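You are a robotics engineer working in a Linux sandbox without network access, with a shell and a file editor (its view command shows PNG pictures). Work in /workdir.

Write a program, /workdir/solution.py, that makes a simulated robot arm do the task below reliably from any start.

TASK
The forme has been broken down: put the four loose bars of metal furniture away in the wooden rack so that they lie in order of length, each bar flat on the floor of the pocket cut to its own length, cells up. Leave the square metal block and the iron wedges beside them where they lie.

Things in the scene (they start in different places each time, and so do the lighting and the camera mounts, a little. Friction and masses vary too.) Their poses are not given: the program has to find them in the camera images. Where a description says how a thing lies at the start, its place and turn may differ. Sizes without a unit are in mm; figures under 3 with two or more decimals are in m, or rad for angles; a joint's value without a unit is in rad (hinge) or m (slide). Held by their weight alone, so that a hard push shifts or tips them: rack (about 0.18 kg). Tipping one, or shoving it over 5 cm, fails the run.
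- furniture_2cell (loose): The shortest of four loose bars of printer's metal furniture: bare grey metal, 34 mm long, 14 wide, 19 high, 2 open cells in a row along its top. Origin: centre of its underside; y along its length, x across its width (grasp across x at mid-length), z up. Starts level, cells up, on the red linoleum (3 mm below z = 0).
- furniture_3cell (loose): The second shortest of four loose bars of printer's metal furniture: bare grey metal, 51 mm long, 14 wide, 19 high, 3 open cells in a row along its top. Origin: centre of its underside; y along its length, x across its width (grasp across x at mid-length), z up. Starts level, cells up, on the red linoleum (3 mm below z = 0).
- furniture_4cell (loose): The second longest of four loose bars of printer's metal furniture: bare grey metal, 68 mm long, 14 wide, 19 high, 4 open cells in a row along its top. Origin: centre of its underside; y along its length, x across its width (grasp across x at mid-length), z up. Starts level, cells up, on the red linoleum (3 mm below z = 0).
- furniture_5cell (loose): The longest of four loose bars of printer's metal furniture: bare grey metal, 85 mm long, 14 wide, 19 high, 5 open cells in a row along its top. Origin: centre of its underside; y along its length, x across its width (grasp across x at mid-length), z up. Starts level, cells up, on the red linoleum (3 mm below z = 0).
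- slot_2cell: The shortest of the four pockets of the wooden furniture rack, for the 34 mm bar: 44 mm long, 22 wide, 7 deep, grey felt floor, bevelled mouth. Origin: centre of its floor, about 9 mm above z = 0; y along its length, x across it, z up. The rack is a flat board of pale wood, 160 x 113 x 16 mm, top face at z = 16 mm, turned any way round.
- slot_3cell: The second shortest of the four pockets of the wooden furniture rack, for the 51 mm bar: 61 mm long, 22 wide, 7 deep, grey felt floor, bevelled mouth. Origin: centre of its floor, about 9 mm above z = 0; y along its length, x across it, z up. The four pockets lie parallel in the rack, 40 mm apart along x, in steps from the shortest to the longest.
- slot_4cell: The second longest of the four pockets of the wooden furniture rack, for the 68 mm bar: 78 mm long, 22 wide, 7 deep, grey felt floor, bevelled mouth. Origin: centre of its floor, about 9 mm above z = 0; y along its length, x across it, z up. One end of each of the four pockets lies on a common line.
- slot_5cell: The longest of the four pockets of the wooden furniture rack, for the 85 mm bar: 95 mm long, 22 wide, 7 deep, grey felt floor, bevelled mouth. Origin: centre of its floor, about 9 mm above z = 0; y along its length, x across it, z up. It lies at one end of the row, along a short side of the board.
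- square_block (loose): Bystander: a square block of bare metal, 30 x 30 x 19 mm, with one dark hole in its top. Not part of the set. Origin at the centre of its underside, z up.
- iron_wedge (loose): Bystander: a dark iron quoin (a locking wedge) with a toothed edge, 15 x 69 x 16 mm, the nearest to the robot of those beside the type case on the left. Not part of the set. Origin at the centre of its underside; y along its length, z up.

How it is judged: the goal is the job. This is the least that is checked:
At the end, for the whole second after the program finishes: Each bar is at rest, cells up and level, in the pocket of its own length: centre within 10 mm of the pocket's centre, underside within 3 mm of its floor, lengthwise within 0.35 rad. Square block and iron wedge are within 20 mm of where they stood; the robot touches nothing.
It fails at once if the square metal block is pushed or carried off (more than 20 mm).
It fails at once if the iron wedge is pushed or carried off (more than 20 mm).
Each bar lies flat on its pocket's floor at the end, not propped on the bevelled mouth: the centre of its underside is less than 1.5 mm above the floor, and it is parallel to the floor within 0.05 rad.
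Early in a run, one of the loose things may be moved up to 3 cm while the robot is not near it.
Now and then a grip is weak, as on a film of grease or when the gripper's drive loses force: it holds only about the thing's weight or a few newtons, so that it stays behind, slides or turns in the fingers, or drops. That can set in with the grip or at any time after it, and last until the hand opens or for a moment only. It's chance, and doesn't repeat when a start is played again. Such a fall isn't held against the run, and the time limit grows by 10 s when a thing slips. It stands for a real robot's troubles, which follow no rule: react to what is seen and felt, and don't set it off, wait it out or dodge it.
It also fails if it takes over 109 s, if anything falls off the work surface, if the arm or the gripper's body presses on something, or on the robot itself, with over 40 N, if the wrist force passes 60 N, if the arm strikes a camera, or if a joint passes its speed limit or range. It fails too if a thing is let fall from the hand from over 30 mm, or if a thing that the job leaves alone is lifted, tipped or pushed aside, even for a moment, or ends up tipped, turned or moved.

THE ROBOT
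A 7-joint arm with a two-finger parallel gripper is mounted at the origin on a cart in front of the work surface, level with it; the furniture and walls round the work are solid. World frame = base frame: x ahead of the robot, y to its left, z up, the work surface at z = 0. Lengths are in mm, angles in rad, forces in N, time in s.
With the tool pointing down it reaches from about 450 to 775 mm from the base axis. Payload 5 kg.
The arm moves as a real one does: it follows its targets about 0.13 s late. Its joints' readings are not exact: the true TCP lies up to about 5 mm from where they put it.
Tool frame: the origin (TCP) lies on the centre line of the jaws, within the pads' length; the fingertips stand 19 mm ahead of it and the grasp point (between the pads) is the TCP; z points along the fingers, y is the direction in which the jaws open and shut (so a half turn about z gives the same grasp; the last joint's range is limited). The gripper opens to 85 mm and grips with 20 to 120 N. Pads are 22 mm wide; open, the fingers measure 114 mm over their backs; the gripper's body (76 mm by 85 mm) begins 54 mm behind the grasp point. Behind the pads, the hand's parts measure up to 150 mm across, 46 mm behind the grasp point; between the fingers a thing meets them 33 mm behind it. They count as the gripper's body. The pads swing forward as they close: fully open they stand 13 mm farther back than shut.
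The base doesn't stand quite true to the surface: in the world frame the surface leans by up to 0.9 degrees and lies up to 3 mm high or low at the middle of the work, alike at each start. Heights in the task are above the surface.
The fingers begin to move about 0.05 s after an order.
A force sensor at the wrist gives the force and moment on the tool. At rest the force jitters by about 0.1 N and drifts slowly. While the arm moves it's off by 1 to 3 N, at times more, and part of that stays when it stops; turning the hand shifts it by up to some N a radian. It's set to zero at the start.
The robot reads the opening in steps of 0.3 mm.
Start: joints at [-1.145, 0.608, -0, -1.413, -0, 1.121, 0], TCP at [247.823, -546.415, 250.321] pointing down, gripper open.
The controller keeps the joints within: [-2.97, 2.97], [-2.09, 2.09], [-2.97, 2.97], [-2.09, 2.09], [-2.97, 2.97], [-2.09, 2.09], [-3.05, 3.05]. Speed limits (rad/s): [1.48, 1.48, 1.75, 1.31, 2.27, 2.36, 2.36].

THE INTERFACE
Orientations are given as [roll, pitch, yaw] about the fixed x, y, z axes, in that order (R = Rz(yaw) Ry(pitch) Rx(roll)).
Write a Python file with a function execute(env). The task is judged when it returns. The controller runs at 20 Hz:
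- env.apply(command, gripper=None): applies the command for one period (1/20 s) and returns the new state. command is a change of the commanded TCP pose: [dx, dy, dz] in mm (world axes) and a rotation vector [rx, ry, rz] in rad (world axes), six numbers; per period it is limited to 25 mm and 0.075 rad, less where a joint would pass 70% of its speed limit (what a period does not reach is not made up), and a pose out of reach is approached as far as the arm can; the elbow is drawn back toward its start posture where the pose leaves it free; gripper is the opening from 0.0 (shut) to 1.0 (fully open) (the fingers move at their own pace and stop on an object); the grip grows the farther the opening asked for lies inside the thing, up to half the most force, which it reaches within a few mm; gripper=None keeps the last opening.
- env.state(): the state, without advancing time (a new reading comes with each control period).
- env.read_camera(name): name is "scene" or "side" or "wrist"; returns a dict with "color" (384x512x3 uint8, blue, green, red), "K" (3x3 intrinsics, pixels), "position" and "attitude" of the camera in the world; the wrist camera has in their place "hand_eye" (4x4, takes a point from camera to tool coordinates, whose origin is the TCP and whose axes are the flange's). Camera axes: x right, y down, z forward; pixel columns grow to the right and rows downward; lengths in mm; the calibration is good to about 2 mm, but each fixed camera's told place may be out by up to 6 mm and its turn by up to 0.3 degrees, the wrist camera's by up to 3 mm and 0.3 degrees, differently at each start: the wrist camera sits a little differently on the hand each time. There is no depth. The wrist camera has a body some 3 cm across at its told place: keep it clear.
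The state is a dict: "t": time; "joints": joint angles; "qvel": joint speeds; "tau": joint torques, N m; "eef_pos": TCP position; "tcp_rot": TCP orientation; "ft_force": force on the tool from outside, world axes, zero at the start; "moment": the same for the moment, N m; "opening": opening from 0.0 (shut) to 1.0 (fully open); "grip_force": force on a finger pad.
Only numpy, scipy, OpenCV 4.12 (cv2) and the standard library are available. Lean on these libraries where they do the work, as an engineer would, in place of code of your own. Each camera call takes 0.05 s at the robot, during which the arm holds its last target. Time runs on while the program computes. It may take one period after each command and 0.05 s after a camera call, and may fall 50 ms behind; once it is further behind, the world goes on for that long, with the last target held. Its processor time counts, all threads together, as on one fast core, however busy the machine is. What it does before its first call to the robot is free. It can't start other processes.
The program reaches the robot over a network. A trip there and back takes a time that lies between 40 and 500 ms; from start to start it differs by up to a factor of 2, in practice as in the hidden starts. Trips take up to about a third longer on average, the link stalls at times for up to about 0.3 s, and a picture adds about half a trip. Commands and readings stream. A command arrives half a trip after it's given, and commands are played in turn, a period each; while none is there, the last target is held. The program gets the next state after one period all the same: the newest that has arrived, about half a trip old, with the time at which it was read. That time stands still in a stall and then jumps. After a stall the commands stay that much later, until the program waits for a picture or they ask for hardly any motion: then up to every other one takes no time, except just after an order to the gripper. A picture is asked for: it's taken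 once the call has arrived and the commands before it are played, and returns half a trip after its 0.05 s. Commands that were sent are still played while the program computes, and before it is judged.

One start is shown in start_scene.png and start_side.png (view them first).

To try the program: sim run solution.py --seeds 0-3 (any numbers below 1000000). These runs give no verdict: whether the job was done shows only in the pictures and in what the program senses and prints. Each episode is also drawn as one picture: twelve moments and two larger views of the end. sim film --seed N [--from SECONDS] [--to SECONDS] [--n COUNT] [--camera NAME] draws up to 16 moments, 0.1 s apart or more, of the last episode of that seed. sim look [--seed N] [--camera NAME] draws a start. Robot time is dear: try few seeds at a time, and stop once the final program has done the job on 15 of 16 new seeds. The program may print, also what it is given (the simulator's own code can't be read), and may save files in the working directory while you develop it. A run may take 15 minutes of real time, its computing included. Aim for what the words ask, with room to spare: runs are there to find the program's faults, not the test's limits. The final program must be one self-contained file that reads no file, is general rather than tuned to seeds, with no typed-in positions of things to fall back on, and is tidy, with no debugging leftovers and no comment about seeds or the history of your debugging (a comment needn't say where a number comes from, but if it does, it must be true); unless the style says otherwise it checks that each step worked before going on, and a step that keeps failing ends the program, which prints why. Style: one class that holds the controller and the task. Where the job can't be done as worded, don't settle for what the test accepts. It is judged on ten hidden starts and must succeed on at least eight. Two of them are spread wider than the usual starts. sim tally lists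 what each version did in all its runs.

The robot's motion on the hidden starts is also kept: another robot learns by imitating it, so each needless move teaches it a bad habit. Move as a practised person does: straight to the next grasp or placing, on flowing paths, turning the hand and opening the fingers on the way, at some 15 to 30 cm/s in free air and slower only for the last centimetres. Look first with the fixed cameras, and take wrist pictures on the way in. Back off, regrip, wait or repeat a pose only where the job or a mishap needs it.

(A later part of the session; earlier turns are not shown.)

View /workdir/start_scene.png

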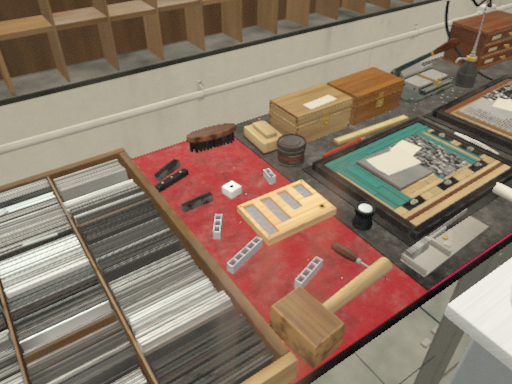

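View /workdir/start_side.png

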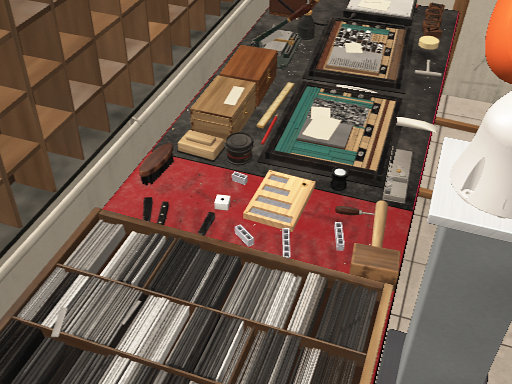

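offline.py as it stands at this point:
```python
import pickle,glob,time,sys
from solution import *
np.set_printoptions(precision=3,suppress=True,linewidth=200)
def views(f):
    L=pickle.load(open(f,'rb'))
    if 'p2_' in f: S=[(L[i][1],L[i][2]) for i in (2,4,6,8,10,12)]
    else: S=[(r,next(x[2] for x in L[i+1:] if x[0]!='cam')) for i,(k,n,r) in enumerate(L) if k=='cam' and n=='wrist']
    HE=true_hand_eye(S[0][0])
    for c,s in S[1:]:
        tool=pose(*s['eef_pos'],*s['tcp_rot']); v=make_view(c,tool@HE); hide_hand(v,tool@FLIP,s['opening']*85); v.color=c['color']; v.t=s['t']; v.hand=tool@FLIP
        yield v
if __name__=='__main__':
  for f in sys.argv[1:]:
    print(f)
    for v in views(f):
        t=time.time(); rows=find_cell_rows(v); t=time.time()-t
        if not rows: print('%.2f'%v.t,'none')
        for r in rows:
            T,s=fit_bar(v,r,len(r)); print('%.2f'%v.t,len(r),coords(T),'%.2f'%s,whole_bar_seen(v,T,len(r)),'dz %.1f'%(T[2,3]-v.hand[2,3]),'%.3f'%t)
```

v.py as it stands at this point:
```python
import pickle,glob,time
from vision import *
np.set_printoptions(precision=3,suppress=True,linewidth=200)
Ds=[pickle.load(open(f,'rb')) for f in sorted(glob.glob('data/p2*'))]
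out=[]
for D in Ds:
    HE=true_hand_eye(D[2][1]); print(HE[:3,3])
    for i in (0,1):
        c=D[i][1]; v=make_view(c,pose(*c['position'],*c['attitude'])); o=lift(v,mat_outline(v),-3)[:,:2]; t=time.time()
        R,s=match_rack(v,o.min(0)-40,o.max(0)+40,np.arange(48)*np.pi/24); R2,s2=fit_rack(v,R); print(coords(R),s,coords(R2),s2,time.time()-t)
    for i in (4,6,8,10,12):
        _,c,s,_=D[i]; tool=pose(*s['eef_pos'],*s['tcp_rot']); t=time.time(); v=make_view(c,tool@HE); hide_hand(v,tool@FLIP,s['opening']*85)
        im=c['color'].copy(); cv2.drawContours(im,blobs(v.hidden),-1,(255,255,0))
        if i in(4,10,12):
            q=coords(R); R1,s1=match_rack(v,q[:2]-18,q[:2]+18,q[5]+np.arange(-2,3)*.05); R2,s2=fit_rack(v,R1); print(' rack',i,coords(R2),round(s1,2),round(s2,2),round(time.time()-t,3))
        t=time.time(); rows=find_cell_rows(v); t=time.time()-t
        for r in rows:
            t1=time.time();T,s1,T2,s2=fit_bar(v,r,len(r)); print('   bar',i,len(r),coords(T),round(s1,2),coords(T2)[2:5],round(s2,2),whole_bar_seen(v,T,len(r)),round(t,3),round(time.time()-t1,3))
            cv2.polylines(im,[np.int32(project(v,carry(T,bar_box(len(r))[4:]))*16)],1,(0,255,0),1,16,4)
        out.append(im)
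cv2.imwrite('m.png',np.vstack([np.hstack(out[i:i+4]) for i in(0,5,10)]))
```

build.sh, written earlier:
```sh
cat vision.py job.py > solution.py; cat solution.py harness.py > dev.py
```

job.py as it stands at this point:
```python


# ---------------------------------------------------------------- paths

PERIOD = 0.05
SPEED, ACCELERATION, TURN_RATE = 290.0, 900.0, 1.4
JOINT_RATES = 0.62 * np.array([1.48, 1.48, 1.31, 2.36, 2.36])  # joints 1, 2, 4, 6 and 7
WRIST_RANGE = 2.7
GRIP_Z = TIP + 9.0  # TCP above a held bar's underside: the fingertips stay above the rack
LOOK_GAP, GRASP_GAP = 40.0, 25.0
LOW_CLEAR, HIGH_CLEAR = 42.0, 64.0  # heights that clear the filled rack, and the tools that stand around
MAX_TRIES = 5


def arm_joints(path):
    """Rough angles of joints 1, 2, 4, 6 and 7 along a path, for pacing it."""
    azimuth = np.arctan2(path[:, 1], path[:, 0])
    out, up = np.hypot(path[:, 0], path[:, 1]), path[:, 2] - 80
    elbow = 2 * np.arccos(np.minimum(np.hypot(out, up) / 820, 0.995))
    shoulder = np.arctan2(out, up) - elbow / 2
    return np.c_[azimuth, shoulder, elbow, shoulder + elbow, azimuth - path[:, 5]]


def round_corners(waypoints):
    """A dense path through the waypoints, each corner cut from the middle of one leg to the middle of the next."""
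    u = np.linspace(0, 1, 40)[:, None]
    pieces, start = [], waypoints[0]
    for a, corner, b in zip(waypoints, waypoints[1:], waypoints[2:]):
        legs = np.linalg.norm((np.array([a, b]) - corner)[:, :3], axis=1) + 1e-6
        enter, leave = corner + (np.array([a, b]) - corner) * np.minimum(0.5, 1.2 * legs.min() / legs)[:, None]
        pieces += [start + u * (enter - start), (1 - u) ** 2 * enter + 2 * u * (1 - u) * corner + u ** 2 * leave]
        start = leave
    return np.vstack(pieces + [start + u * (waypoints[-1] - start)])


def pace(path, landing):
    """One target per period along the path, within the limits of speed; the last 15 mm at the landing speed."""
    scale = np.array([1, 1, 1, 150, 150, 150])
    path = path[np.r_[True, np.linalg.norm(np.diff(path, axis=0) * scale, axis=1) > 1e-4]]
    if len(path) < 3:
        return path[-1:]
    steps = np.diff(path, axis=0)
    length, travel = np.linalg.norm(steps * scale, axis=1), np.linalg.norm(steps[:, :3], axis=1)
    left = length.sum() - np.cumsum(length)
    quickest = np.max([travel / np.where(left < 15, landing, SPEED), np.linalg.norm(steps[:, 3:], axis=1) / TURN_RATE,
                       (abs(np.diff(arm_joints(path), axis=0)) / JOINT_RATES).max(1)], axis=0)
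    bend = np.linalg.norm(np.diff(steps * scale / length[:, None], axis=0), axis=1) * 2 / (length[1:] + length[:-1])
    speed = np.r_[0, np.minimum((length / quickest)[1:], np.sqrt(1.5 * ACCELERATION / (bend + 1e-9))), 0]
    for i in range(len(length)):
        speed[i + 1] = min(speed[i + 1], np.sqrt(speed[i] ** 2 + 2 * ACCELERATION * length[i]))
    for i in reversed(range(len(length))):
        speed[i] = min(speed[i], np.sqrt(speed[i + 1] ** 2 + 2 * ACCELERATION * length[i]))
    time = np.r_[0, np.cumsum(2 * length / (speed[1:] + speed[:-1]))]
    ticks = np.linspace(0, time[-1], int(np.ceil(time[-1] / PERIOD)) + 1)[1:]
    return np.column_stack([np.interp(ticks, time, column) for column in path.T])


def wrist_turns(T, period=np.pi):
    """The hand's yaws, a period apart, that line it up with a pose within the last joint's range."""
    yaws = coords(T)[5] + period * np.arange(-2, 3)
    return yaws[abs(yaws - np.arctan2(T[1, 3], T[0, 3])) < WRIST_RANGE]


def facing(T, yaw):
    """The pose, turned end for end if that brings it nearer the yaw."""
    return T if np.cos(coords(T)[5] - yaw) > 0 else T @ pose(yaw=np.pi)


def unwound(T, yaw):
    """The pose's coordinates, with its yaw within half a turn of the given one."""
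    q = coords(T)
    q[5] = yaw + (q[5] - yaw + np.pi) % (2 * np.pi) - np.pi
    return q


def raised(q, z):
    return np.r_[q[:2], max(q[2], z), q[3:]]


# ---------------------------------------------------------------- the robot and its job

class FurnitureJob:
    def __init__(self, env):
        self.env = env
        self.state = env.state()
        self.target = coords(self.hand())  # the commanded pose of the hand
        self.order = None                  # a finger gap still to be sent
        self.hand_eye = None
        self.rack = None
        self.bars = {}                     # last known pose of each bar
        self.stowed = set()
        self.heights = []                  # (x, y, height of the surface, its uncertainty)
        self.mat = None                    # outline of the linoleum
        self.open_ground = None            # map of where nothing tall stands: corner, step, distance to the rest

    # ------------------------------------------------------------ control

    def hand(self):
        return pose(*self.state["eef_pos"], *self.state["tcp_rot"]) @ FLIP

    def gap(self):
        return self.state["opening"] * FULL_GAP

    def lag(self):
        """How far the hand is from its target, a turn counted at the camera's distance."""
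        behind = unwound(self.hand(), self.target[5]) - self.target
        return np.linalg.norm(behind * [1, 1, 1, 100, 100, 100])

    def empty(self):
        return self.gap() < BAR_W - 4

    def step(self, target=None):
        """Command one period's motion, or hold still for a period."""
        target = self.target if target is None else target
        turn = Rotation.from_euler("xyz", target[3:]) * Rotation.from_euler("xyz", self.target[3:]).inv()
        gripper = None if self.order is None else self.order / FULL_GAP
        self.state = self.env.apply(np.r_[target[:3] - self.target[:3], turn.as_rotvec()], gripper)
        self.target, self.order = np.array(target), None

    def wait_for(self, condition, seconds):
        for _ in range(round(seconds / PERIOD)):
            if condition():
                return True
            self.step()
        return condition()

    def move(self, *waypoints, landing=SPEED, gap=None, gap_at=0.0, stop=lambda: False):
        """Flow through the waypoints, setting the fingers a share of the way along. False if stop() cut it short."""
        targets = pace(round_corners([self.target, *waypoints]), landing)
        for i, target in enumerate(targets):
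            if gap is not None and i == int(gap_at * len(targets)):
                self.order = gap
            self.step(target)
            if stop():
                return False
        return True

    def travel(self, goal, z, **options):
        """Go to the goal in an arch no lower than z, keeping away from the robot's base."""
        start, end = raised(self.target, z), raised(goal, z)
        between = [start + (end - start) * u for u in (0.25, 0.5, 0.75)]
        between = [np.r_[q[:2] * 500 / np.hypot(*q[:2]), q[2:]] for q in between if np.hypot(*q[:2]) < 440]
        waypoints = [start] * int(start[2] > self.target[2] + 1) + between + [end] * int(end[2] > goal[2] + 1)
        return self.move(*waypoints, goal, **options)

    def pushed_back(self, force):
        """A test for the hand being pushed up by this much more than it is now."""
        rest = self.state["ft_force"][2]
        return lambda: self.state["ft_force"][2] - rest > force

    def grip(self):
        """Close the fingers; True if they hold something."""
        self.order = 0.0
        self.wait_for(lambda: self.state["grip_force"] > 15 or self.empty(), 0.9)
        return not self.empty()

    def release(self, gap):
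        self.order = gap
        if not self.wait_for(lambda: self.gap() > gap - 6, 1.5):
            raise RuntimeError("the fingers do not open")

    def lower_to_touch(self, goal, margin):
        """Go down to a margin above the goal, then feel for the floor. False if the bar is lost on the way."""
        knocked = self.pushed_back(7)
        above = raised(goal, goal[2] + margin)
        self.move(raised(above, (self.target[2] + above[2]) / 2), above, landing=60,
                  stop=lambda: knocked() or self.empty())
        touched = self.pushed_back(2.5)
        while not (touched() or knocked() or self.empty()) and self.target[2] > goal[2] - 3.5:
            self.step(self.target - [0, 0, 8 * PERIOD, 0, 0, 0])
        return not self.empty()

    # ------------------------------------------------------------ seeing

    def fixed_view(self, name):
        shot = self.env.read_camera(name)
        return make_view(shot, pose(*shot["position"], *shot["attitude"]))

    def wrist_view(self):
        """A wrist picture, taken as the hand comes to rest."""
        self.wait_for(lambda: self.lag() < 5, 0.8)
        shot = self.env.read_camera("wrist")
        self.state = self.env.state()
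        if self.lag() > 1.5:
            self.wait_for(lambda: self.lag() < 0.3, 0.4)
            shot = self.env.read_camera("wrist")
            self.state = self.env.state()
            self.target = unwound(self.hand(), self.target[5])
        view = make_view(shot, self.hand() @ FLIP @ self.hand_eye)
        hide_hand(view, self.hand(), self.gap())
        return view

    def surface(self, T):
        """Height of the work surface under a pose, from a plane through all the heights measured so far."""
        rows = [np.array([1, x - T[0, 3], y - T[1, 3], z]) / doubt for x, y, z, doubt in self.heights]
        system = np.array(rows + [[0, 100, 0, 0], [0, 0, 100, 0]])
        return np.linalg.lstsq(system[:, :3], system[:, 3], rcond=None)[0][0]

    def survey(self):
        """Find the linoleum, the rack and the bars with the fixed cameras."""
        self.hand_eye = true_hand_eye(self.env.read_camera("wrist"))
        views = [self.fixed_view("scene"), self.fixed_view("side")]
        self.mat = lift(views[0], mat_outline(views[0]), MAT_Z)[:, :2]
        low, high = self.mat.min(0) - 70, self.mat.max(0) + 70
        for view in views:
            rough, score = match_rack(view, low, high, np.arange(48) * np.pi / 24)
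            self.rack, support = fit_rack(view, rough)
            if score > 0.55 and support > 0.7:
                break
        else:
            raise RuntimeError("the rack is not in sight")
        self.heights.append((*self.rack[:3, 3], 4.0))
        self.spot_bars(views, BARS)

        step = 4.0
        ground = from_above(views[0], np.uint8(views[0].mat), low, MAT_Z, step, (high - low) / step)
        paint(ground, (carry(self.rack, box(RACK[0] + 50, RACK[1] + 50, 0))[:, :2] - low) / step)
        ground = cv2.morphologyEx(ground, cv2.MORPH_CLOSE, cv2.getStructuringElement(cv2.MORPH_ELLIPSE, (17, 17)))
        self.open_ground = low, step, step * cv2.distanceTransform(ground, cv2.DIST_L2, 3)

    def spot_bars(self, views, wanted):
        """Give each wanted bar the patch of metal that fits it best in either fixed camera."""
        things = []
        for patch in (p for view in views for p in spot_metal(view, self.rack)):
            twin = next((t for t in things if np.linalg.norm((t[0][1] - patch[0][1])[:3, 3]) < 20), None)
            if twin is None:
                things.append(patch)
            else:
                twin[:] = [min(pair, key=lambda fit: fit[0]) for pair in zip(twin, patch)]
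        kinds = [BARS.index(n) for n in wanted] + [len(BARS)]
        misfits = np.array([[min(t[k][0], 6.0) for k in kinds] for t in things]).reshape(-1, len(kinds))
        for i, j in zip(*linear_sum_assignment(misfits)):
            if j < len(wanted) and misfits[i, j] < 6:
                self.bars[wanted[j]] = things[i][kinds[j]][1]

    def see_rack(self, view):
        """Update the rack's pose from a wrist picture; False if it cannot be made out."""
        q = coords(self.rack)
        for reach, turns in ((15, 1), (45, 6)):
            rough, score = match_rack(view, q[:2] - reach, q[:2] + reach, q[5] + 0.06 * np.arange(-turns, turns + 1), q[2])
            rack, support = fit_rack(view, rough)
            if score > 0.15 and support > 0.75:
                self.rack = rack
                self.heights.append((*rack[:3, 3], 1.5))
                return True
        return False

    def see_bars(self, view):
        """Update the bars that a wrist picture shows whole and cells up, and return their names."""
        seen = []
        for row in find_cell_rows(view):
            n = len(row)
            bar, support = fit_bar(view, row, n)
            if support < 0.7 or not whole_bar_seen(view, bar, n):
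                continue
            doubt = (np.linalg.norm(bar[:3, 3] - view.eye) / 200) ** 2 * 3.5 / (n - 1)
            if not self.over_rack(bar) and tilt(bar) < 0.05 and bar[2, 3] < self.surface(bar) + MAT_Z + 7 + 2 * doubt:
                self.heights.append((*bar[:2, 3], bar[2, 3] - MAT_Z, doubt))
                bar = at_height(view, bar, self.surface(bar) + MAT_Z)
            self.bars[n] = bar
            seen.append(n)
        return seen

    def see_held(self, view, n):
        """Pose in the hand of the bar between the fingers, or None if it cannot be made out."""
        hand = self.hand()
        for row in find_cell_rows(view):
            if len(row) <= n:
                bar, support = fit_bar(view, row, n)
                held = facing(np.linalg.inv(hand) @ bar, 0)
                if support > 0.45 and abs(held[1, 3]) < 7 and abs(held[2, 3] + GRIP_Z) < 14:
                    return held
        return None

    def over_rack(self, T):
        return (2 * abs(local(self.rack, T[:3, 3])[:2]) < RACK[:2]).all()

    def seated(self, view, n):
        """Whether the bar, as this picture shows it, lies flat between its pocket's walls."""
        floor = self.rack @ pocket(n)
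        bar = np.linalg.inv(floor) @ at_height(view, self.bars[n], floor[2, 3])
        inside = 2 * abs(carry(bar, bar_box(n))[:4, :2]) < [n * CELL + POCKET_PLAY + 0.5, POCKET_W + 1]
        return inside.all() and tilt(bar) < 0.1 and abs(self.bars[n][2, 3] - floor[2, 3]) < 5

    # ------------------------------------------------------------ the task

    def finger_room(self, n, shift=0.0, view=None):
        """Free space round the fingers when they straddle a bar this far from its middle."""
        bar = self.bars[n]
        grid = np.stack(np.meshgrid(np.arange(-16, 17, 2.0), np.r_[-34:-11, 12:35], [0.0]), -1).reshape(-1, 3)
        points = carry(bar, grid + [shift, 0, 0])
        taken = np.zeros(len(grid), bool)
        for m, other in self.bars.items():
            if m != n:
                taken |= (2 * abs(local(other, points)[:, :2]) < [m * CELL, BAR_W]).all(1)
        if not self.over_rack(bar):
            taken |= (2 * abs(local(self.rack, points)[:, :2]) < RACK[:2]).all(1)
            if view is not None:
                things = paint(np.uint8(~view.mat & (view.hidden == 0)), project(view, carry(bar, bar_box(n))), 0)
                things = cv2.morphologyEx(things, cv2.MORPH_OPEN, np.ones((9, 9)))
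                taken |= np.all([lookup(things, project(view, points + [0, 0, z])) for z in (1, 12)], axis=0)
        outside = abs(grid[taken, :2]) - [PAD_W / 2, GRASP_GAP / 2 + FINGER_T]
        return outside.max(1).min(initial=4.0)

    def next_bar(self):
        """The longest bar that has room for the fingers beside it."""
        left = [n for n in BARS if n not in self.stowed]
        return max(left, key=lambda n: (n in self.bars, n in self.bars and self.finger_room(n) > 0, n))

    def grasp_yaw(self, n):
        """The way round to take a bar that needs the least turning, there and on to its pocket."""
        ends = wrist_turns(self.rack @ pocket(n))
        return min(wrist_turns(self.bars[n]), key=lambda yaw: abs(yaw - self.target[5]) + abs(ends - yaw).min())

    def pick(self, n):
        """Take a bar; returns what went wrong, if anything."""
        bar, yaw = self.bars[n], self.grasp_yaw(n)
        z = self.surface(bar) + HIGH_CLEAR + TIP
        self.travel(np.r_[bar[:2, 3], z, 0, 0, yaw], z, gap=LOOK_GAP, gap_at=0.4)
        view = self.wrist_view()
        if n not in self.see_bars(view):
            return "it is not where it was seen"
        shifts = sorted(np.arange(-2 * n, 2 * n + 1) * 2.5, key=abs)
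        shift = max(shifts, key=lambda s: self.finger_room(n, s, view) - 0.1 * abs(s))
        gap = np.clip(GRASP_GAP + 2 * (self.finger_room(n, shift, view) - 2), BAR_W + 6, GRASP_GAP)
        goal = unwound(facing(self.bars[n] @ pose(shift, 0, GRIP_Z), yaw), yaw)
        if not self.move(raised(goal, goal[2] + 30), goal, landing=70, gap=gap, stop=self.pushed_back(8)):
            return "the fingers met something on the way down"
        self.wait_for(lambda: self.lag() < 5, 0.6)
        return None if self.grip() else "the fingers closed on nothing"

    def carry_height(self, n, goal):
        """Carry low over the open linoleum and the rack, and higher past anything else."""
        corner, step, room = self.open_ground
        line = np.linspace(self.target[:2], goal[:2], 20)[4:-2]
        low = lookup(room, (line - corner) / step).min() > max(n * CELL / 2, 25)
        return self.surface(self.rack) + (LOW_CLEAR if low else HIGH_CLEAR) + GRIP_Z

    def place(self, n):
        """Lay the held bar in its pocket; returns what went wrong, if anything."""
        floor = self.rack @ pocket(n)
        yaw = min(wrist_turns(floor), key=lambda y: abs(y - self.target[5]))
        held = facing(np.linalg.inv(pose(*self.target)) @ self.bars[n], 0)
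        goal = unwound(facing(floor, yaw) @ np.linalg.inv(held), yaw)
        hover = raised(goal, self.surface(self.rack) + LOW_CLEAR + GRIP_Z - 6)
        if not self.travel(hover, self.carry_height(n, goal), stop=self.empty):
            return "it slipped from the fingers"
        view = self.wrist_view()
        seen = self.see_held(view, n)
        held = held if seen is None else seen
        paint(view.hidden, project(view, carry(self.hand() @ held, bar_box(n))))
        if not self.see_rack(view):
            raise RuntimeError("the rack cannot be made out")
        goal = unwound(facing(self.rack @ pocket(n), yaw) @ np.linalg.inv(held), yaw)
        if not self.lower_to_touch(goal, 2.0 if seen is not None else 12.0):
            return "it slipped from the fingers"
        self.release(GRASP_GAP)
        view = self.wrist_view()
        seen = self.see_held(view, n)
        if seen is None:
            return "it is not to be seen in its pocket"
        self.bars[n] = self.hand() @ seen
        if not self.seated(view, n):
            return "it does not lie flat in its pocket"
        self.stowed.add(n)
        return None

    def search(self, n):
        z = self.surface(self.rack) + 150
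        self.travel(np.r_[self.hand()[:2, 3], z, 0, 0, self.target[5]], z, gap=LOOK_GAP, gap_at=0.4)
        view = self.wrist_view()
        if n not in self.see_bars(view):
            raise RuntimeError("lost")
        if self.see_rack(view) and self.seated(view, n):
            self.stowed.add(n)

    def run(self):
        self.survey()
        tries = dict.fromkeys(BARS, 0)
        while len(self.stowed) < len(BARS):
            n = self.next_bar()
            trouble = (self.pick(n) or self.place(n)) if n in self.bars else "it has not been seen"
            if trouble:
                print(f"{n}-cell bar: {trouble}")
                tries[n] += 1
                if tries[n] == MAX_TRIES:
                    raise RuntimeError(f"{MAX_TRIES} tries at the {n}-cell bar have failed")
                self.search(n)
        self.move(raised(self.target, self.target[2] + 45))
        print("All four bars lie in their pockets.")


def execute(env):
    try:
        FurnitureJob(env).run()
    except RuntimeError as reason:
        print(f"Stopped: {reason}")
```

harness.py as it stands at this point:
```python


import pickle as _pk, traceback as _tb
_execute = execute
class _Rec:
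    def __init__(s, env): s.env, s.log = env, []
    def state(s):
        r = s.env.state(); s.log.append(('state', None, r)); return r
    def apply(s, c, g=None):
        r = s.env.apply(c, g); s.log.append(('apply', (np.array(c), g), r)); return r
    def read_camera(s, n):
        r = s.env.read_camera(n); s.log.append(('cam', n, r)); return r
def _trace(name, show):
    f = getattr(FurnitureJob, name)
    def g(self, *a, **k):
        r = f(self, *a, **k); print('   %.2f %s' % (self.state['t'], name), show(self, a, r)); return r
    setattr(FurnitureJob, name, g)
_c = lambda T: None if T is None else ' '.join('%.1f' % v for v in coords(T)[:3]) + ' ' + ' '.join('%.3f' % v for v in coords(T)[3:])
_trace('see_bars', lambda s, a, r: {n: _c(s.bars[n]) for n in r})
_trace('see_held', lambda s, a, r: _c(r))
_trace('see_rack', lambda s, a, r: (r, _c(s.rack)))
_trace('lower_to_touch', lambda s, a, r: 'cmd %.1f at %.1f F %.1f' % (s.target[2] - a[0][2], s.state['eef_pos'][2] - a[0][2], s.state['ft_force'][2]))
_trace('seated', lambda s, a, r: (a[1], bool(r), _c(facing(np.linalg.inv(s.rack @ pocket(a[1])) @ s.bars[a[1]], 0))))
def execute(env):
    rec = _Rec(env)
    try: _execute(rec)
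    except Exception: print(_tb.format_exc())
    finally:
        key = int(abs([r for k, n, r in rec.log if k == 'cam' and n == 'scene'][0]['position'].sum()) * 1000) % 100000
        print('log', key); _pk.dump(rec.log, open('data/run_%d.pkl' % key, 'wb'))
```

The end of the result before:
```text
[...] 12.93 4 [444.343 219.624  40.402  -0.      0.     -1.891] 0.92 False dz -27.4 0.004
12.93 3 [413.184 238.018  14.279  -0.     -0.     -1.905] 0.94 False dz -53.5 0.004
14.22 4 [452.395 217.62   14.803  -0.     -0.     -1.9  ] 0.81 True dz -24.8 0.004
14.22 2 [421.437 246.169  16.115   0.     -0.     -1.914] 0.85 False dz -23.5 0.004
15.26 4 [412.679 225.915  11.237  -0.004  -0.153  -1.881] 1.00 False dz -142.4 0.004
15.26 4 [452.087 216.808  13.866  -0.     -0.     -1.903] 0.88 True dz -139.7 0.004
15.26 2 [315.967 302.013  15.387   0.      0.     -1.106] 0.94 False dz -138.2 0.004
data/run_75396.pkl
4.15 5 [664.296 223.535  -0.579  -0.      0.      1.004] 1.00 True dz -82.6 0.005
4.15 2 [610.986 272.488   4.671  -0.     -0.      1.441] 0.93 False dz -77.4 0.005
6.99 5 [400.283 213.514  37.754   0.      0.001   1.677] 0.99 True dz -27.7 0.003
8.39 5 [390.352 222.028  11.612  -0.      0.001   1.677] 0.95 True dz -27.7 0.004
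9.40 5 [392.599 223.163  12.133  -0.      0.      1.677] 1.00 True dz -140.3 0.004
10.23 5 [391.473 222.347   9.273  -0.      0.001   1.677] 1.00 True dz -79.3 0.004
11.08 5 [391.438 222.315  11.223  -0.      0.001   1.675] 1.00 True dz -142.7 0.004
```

```bash
cd /workdir; cat > v.py <<'E'
from offline import *
out=[]
for v in list(views('data/run_12351.pkl')):
    if v.t<6 or 10<v.t<11: continue
    im=cv2.resize(v.color,None,fx=5,fy=5,interpolation=cv2.INTER_CUBIC)
    for r in find_cell_rows(v):
        n=len(r); T,s=fit_bar(v,r,n)
        for P in [bar_box(n)[4:]]+[box(b-a,BAR_W-2*WALL,BAR_H)[4:]+[(a+b)/2,0,0] for a,b in cell_spans(n)]:
            cv2.polylines(im,[np.int32((project(v,carry(T,P))*5+2)*16)],1,(0,255,0),1,16,4)
    out.append(im[140*5:365*5,210*5:285*5])
cv2.imwrite('m.png',np.hstack(out))
E
python3 v.py
```

View /workdir/m.png

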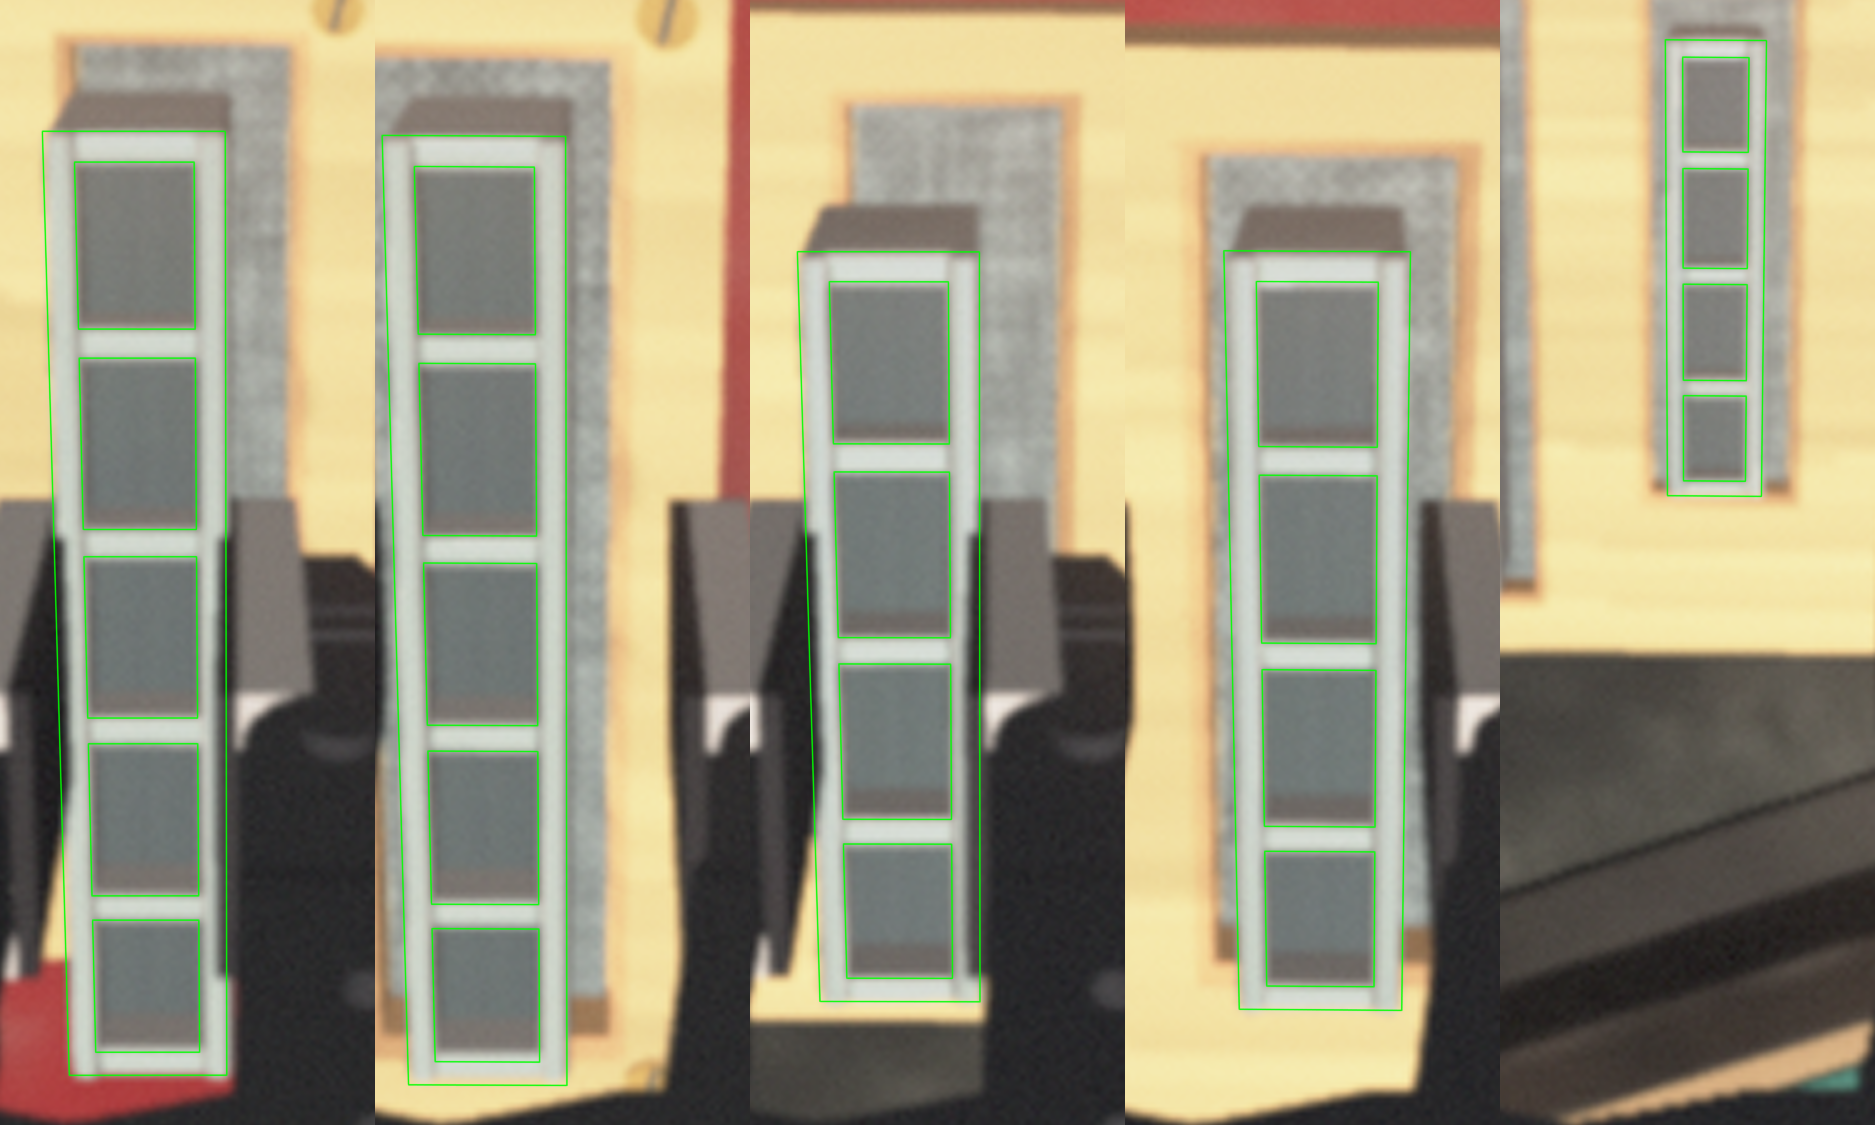

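```bash
cd /workdir; cat > ed.py <<'E'
def sub(f,a,b):
    s=open(f).read(); assert s.count(a)==1,(s.count(a),a); open(f,'w').write(s.replace(a,b))
def span(f,a,b,new):
    s=open(f).read(); i=s.index(a); j=s.index(b,i); open(f,'w').write(s[:i]+new+s[j:])
E
python3 - <<'E'
from ed import *
f='job.py'
sub(f,"TIP + 9.0","TIP + 11.5"); sub(f,"40.0, 25.0","60.0, 25.0")
span(f,"    def grip(self)","    def release",'''    def grip(self):
        """Close the fingers, rising by as much as the pads swing down; True if they hold something."""
        self.order = 0.0
        self.step(raised(self.target, self.target[2] + 0.3))
        self.wait_for(lambda: self.state["grip_force"] > 15 or self.empty(), 0.6)
        return not self.empty()

''')
span(f,"    def lower_to_touch","    # ------------------------------------------------------------ seeing",'''    def set_down(self, goal, margin):
        """Lower the held bar to the goal, the last margin slowly, yielding if it touches. False if it is lost."""
        knocked = self.pushed_back(7)
        above = raised(goal, goal[2] + margin)
        self.move(raised(above, (self.target[2] + above[2]) / 2), above, landing=60,
                  stop=lambda: knocked() or self.empty())
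        touched = self.pushed_back(2.5)
        while not (touched() or knocked() or self.empty()) and self.target[2] > goal[2] + 0.01:
            self.step(raised(goal, self.target[2] - 7 * PERIOD))
        if touched() or knocked():
            self.step(raised(self.target, self.hand()[2, 3] + 0.3))
        return not self.empty()

''')
sub(f,"self.lower_to_touch(goal, 2.0 if","self.set_down(goal, 1.4 if")
span(f,"    def pick(self","        shifts = sorted",'''    def look_at(self, n):
        """Come in above a bar, lined up with it; returns the wrist picture that shows it, or None."""
        for _ in range(3):
            bar, yaw = self.bars[n], self.grasp_yaw(n)
            z = self.surface(bar) + HIGH_CLEAR + TIP + RACK[2] * self.over_rack(bar)
            self.travel(np.r_[bar[:2, 3], z, 0, 0, yaw], z, gap=LOOK_GAP, gap_at=0.5)
            view = self.wrist_view()
            if n not in self.see_bars(view):
                return None
            offset = unwound(facing(self.bars[n], yaw), yaw) - self.target
            if np.hypot(*offset[:2]) < 50 and abs(offset[5]) < 0.6:
                break
        return view

    def pick(self, n, view):
        """Take the bar below the hand; returns what went wrong, if anything."""
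        yaw = self.target[5]
''')
sub(f,'''        if not self.seated(view, n):
            return "it does not''','''        if not self.seated(view, n):
            return "it does not''')
sub(f,'''        floor = self.rack @ pocket(n)
        bar = np.linalg''','''        if not self.over_rack(self.bars[n]):
            return False
        self.see_rack(view)
        floor = self.rack @ pocket(n)
        bar = np.linalg''')
sub(f,'''        q = coords(self.rack)
''','''        view = SimpleNamespace(**{**vars(view), "hidden": view.hidden.copy()})
        for n, bar in self.bars.items():
            if self.over_rack(bar):
                paint(view.hidden, project(view, carry(bar, bar_box(n))))
        q = coords(self.rack)
''')
sub(f,"        paint(view.hidden, project(view, carry(self.hand() @ held, bar_box(n))))\n","        self.bars[n] = self.hand() @ held\n")
sub(f,'''stop=self.empty):
''','''stop=self.empty):
            self.bars[n] = self.hand() @ held
''')
span(f,"    def search(","    def run",'''    def put_away(self, n):
        """Bring one bar to its pocket; returns what went wrong, if anything."""
        if n not in self.bars:
            self.search(n, self.mat.mean(0))
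        view = self.look_at(n)
        if view is None:
            self.search(n, self.bars.pop(n)[:2, 3])
            return "it was not where it was expected"
        if self.seated(view, n):
            self.stowed.add(n)
            return None
        return self.pick(n, view) or self.place(n)

    def search(self, n, near):
        z = self.surface(self.rack) + 170
        self.travel(np.r_[near, z, 0, 0, self.target[5]], z, gap=LOOK_GAP, gap_at=0.4)
        view = self.wrist_view()
        if n not in self.see_bars(view):
            self.fixed_view("scene"); self.fixed_view("side")
            raise RuntimeError("lost")

''')
sub(f,'''(self.pick(n) or self.place(n)) if n in self.bars else "it has not been seen"''',"self.put_away(n)")
sub('harness.py','lower_to_touch','set_down')
E
sh build.sh; sim run dev.py --seeds 0-3
```

```text
seed 0: ran (13.89 s, 0.12 s of it while the program computed)
  peaks (forces smoothed over 0.04 s; joint_speed as a share of its limit): {'wrist_N': 6.53, 'joint_speed': 0.61}
  printed:
       4.15 see_bars {5: '664.3 223.6 -0.8 -0.000 0.000 1.004'}
       4.15 seated (5, False, '-19.3 -264.5 -5.9 -0.005 -0.018 -0.673')
       6.99 see_held 1.0 0.5 -30.6 0.016 0.010 0.002
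       6.99 see_rack (True, '445.2 227.9 3.7 0.008 0.007 1.682')
       7.70 set_down cmd 0.0 at 1.9 F -1.6
       8.04 see_held 0.4 0.4 -32.8 0.024 0.015 0.002
       8.04 see_rack (False, '445.2 227.9 3.7 0.008 0.007 1.682')
       8.04 seated (5, True, '0.6 0.1 -2.2 -0.008 -0.005 -0.001')
       9.90 see_bars {4: '612.8 291.7 -0.2 -0.000 0.000 1.441'}
       9.90 seated (4, False, '36.5 -193.7 -11.2 -0.006 -0.008 -0.241')
       12.50 see_held 0.2 0.3 -30.8 0.008 0.006 0.004
       12.50 see_rack (False, '445.2 227.9 3.7 0.008 0.007 1.682')
    Stopped: the rack cannot be made out
    log 75396
seed 1: ran (23.82 s, 0.12 s of it while the program computed)
  peaks (forces smoothed over 0.04 s; joint_speed as a share of its limit): {'wrist_N': 21.69, 'joint_speed': 0.6}
  printed:
       4.38 see_bars {5: '364.4 330.6 1.4 0.000 0.000 1.562', 3: '303.8 311.9 1.6 0.000 0.000 2.033'}
       4.38 seated (5, False, '92.6 72.9 -6.6 -0.007 -0.014 0.310')
       6.53 see_held 0.1 0.4 -31.5 0.003 0.015 -0.001
       6.53 see_rack (True, '460.6 204.7 3.6 0.001 0.005 1.253')
       7.22 set_down cmd 0.0 at 1.7 F -1.5
       7.56 see_held -0.3 0.1 -33.5 0.003 0.019 -0.001
       7.56 see_rack (False, '460.6 204.7 3.6 0.001 0.005 1.253')
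       7.56 seated (5, True, '0.4 0.3 -1.9 -0.001 -0.004 -0.000')
       10.02 see_bars {4: '537.8 395.5 1.1 -0.000 0.000 -2.645'}
       10.02 seated (4, False, '196.8 -33.7 -10.4 0.003 -0.005 -0.757')
       12.60 see_held -0.3 0.1 -30.6 -0.001 -0.005 -0.002
       12.60 see_rack (True, '459.7 203.8 4.7 0.001 0.016 1.255')
       13.25 set_down cmd 0.0 at 1.8 F -0.5
       13.58 see_held 0.3 0.5 -30.1 -0.002 -0.020 0.004
       13.58 see_rack (True, '459.9 204.3 4.9 -0.000 0.015 1.253')
       13.58 seated (4, True, '-0.0 0.4 0.4 0.000 -0.014 0.008')
       14.97 see_bars {3: '303.4 310.7 1.8 -0.000 0.000 -1.100'}
       14.97 seated (3, False, '35.2 202.0 -11.4 -0.010 -0.011 0.788')
       17.57 see_held 0.1 0.1 -29.3 0.000 -0.015 0.001
       17.57 see_rack (True, '460.2 203.7 4.2 -0.000 0.019 1.251')
       18.27 set_down cmd 0.0 at 1.7 F -0.7
       18.61 see_held 1.5 0.1 -27.0 -0.000 -0.034 0.010
       18.61 see_rack (True, '459.9 204.3 4.8 -0.004 0.011 1.254')
       18.61 seated (3, True, '0.9 -0.6 1.5 0.004 -0.011 0.007')
       20.09 see_bars {2: '660.2 190.6 0.9 -0.000 0.000 -2.314'}
       20.09 seated (2, False, '23.9 -134.6 -13.0 0.008 -0.009 -0.426')
       22.43 see_held None
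       22.43 see_rack (False, '459.9 204.3 4.8 -0.004 0.011 1.254')
    Stopped: the rack cannot be made out
    log 12351
seed 2: ran (26.73 s, 0.05 s of it while the program computed)
  peaks (forces smoothed over 0.04 s; joint_speed as a share of its limit): {'wrist_N': 10.47, 'joint_speed': 0.59}
  printed:
       4.33 see_bars {5: '575.8 286.5 0.2 0.000 0.000 2.176'}
       4.33 seated (5, False, '-0.0 -183.0 -2.8 -0.012 -0.007 0.022')
       6.85 see_held 0.5 0.4 -30.8 0.012 0.006 -0.003
       6.85 see_rack (True, '473.5 218.6 3.5 0.016 0.004 2.150')
       7.50 set_down cmd 0.0 at 2.1 F -1.1
       7.88 see_held 0.1 0.5 -31.5 0.028 0.009 -0.002
       7.88 see_rack (True, '473.9 218.9 4.4 0.011 0.002 2.149')
       7.88 seated (5, True, '0.4 0.5 -1.2 -0.011 -0.000 0.002')
       9.34 see_bars {4: '414.5 364.2 1.4 0.000 0.000 2.715', 3: '525.5 419.5 1.2 -0.000 -0.000 2.783', 2: '419.8 302.3 1.1 -0.000 0.000 -2.590'}
       9.34 seated (4, False, '145.6 -49.7 -11.4 -0.010 0.005 0.566')
       12.21 see_held 0.6 0.4 -30.2 0.011 0.002 -0.003
       12.21 see_rack (True, '473.8 218.6 4.5 0.022 0.007 2.150')
       12.86 set_down cmd 0.0 at 2.1 F -0.6
       13.22 see_held -0.4 0.5 -32.4 0.033 0.009 -0.002
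       13.22 see_rack (True, '473.8 218.6 4.6 0.022 0.012 2.150')
       13.22 seated (4, True, '0.9 -0.1 -2.1 -0.022 -0.011 0.001')
       14.85 see_bars {3: '526.2 419.3 1.3 -0.000 0.000 2.786'}
       14.85 seated (3, False, '122.3 -133.6 -7.3 -0.024 0.004 0.636')
       17.52 see_held -15.8 0.6 -32.4 0.022 0.012 0.007
       17.52 see_rack (True, '473.6 218.5 5.3 0.010 0.008 2.148')
       18.18 set_down cmd 0.0 at 2.0 F -0.7
       18.53 see_held -16.2 0.3 -35.4 0.031 0.019 0.006
       18.53 see_rack (True, '473.9 218.5 5.4 0.019 0.008 2.148')
       18.53 seated (3, True, '0.5 0.7 -3.0 -0.019 -0.007 -0.001')
       20.72 see_bars {3: '480.6 243.9 13.3 -0.000 0.000 -0.996', 2: '420.3 301.5 1.6 -0.000 0.000 -2.589'}
       20.72 seated (2, False, '73.3 59.5 -12.0 -0.008 0.018 1.546')
       23.63 see_held -0.4 0.7 -31.6 0.019 0.008 -0.014
       23.63 see_rack (True, '473.6 218.9 4.2 0.015 0.006 2.145')
       24.33 set_down cmd 0.0 at 2.0 F -0.4
       24.77 see_held -0.6 0.6 -33.7 0.034 0.014 -0.004
       24.77 see_rack (True, '473.8 218.7 4.1 0.008 0.008 2.150')
       24.77 seated (2, True, '0.1 0.0 -2.4 -0.008 -0.007 0.005')
    All four bars lie in their pockets.
    log 79239
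seed 3: ran (26.44 s, 0.05 s of it while the program computed)
  peaks (forces smoothed over 0.04 s; joint_speed as a share of its limit): {'wrist_N': 12.16, 'joint_speed': 0.59}
  printed:
       4.46 see_bars {5: '438.2 365.8 0.9 0.000 0.000 1.800', 4: '363.6 336.7 1.4 0.000 0.000 1.923'}
       4.46 seated (5, False, '-177.0 -39.1 -6.2 0.008 0.014 -0.299')
       6.88 see_held 0.4 0.5 -31.1 0.012 0.011 -0.001
       6.88 see_rack (True, '506.0 207.3 4.9 -0.006 -0.008 -1.052')
       7.58 set_down cmd 0.0 at 2.3 F -1.7
       8.03 see_held 0.1 0.2 -33.9 0.018 0.019 0.000
       8.03 see_rack (True, '505.3 207.7 5.0 -0.011 -0.007 -1.052')
       8.03 seated (5, True, '0.4 0.2 -2.5 0.011 0.006 0.002')
       9.59 see_bars {4: '363.1 336.5 1.7 -0.000 0.000 1.922', 2: '337.5 412.0 1.7 0.000 0.000 0.467'}
       9.59 seated (4, False, '-190.9 -79.5 -11.6 0.010 0.009 -0.168')
       12.25 see_held 0.5 0.5 -31.1 0.011 0.007 -0.000
       12.25 see_rack (True, '505.5 207.5 4.8 -0.013 -0.011 -1.051')
       12.95 set_down cmd 0.0 at 2.0 F -1.6
       13.32 see_held 0.2 0.4 -32.8 0.025 0.017 0.002
       13.32 see_rack (True, '505.2 207.6 4.9 -0.015 -0.009 -1.051')
       13.32 seated (4, True, '-0.1 0.1 -1.8 0.015 0.008 0.002')
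       14.89 see_bars {5: '557.7 237.4 9.6 0.000 0.001 2.082', 3: '639.4 286.3 0.5 0.000 0.000 1.020'}
       14.89 seated (3, False, '-18.7 175.7 -11.0 -0.000 0.017 -1.071')
       17.57 see_held -0.3 0.6 -32.6 0.015 0.009 -0.001
       17.57 see_rack (True, '504.9 207.3 4.3 -0.015 -0.012 -1.048')
       18.21 set_down cmd 0.0 at 2.2 F -1.3
       18.57 see_held -0.2 0.4 -33.4 0.030 0.021 0.003
       18.57 see_rack (False, '504.9 207.3 4.3 -0.015 -0.012 -1.048')
       18.57 seated (3, True, '0.1 -0.1 -0.8 0.015 0.012 0.003')
       20.58 see_bars {2: '337.5 411.3 1.8 0.000 0.000 -2.668'}
       20.58 seated (2, False, '-285.8 16.9 -8.9 0.013 -0.014 1.521')
       23.55 see_held 10.0 0.5 -31.3 0.015 0.012 -0.001
       23.55 see_rack (True, '505.5 207.5 4.2 0.001 -0.004 -1.056')
       24.25 set_down cmd 0.0 at 2.0 F -1.1
       24.62 see_held 10.8 0.4 -28.9 0.014 0.017 0.002
       24.62 see_rack (False, '505.5 207.5 4.2 0.001 -0.004 -1.056')
       24.62 seated (2, True, '0.7 -0.1 2.5 -0.001 0.004 0.003')
    All four bars lie in their pockets.
    log 4617
seed 0 drawn, picture: /workdir/pics/film_10_0.png
seed 1 drawn, picture: /workdir/pics/film_10_1.png
seed 2 drawn, picture: /workdir/pics/film_10_2.png
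seed 3 drawn, picture: /workdir/pics/film_10_3.png
4 run
```

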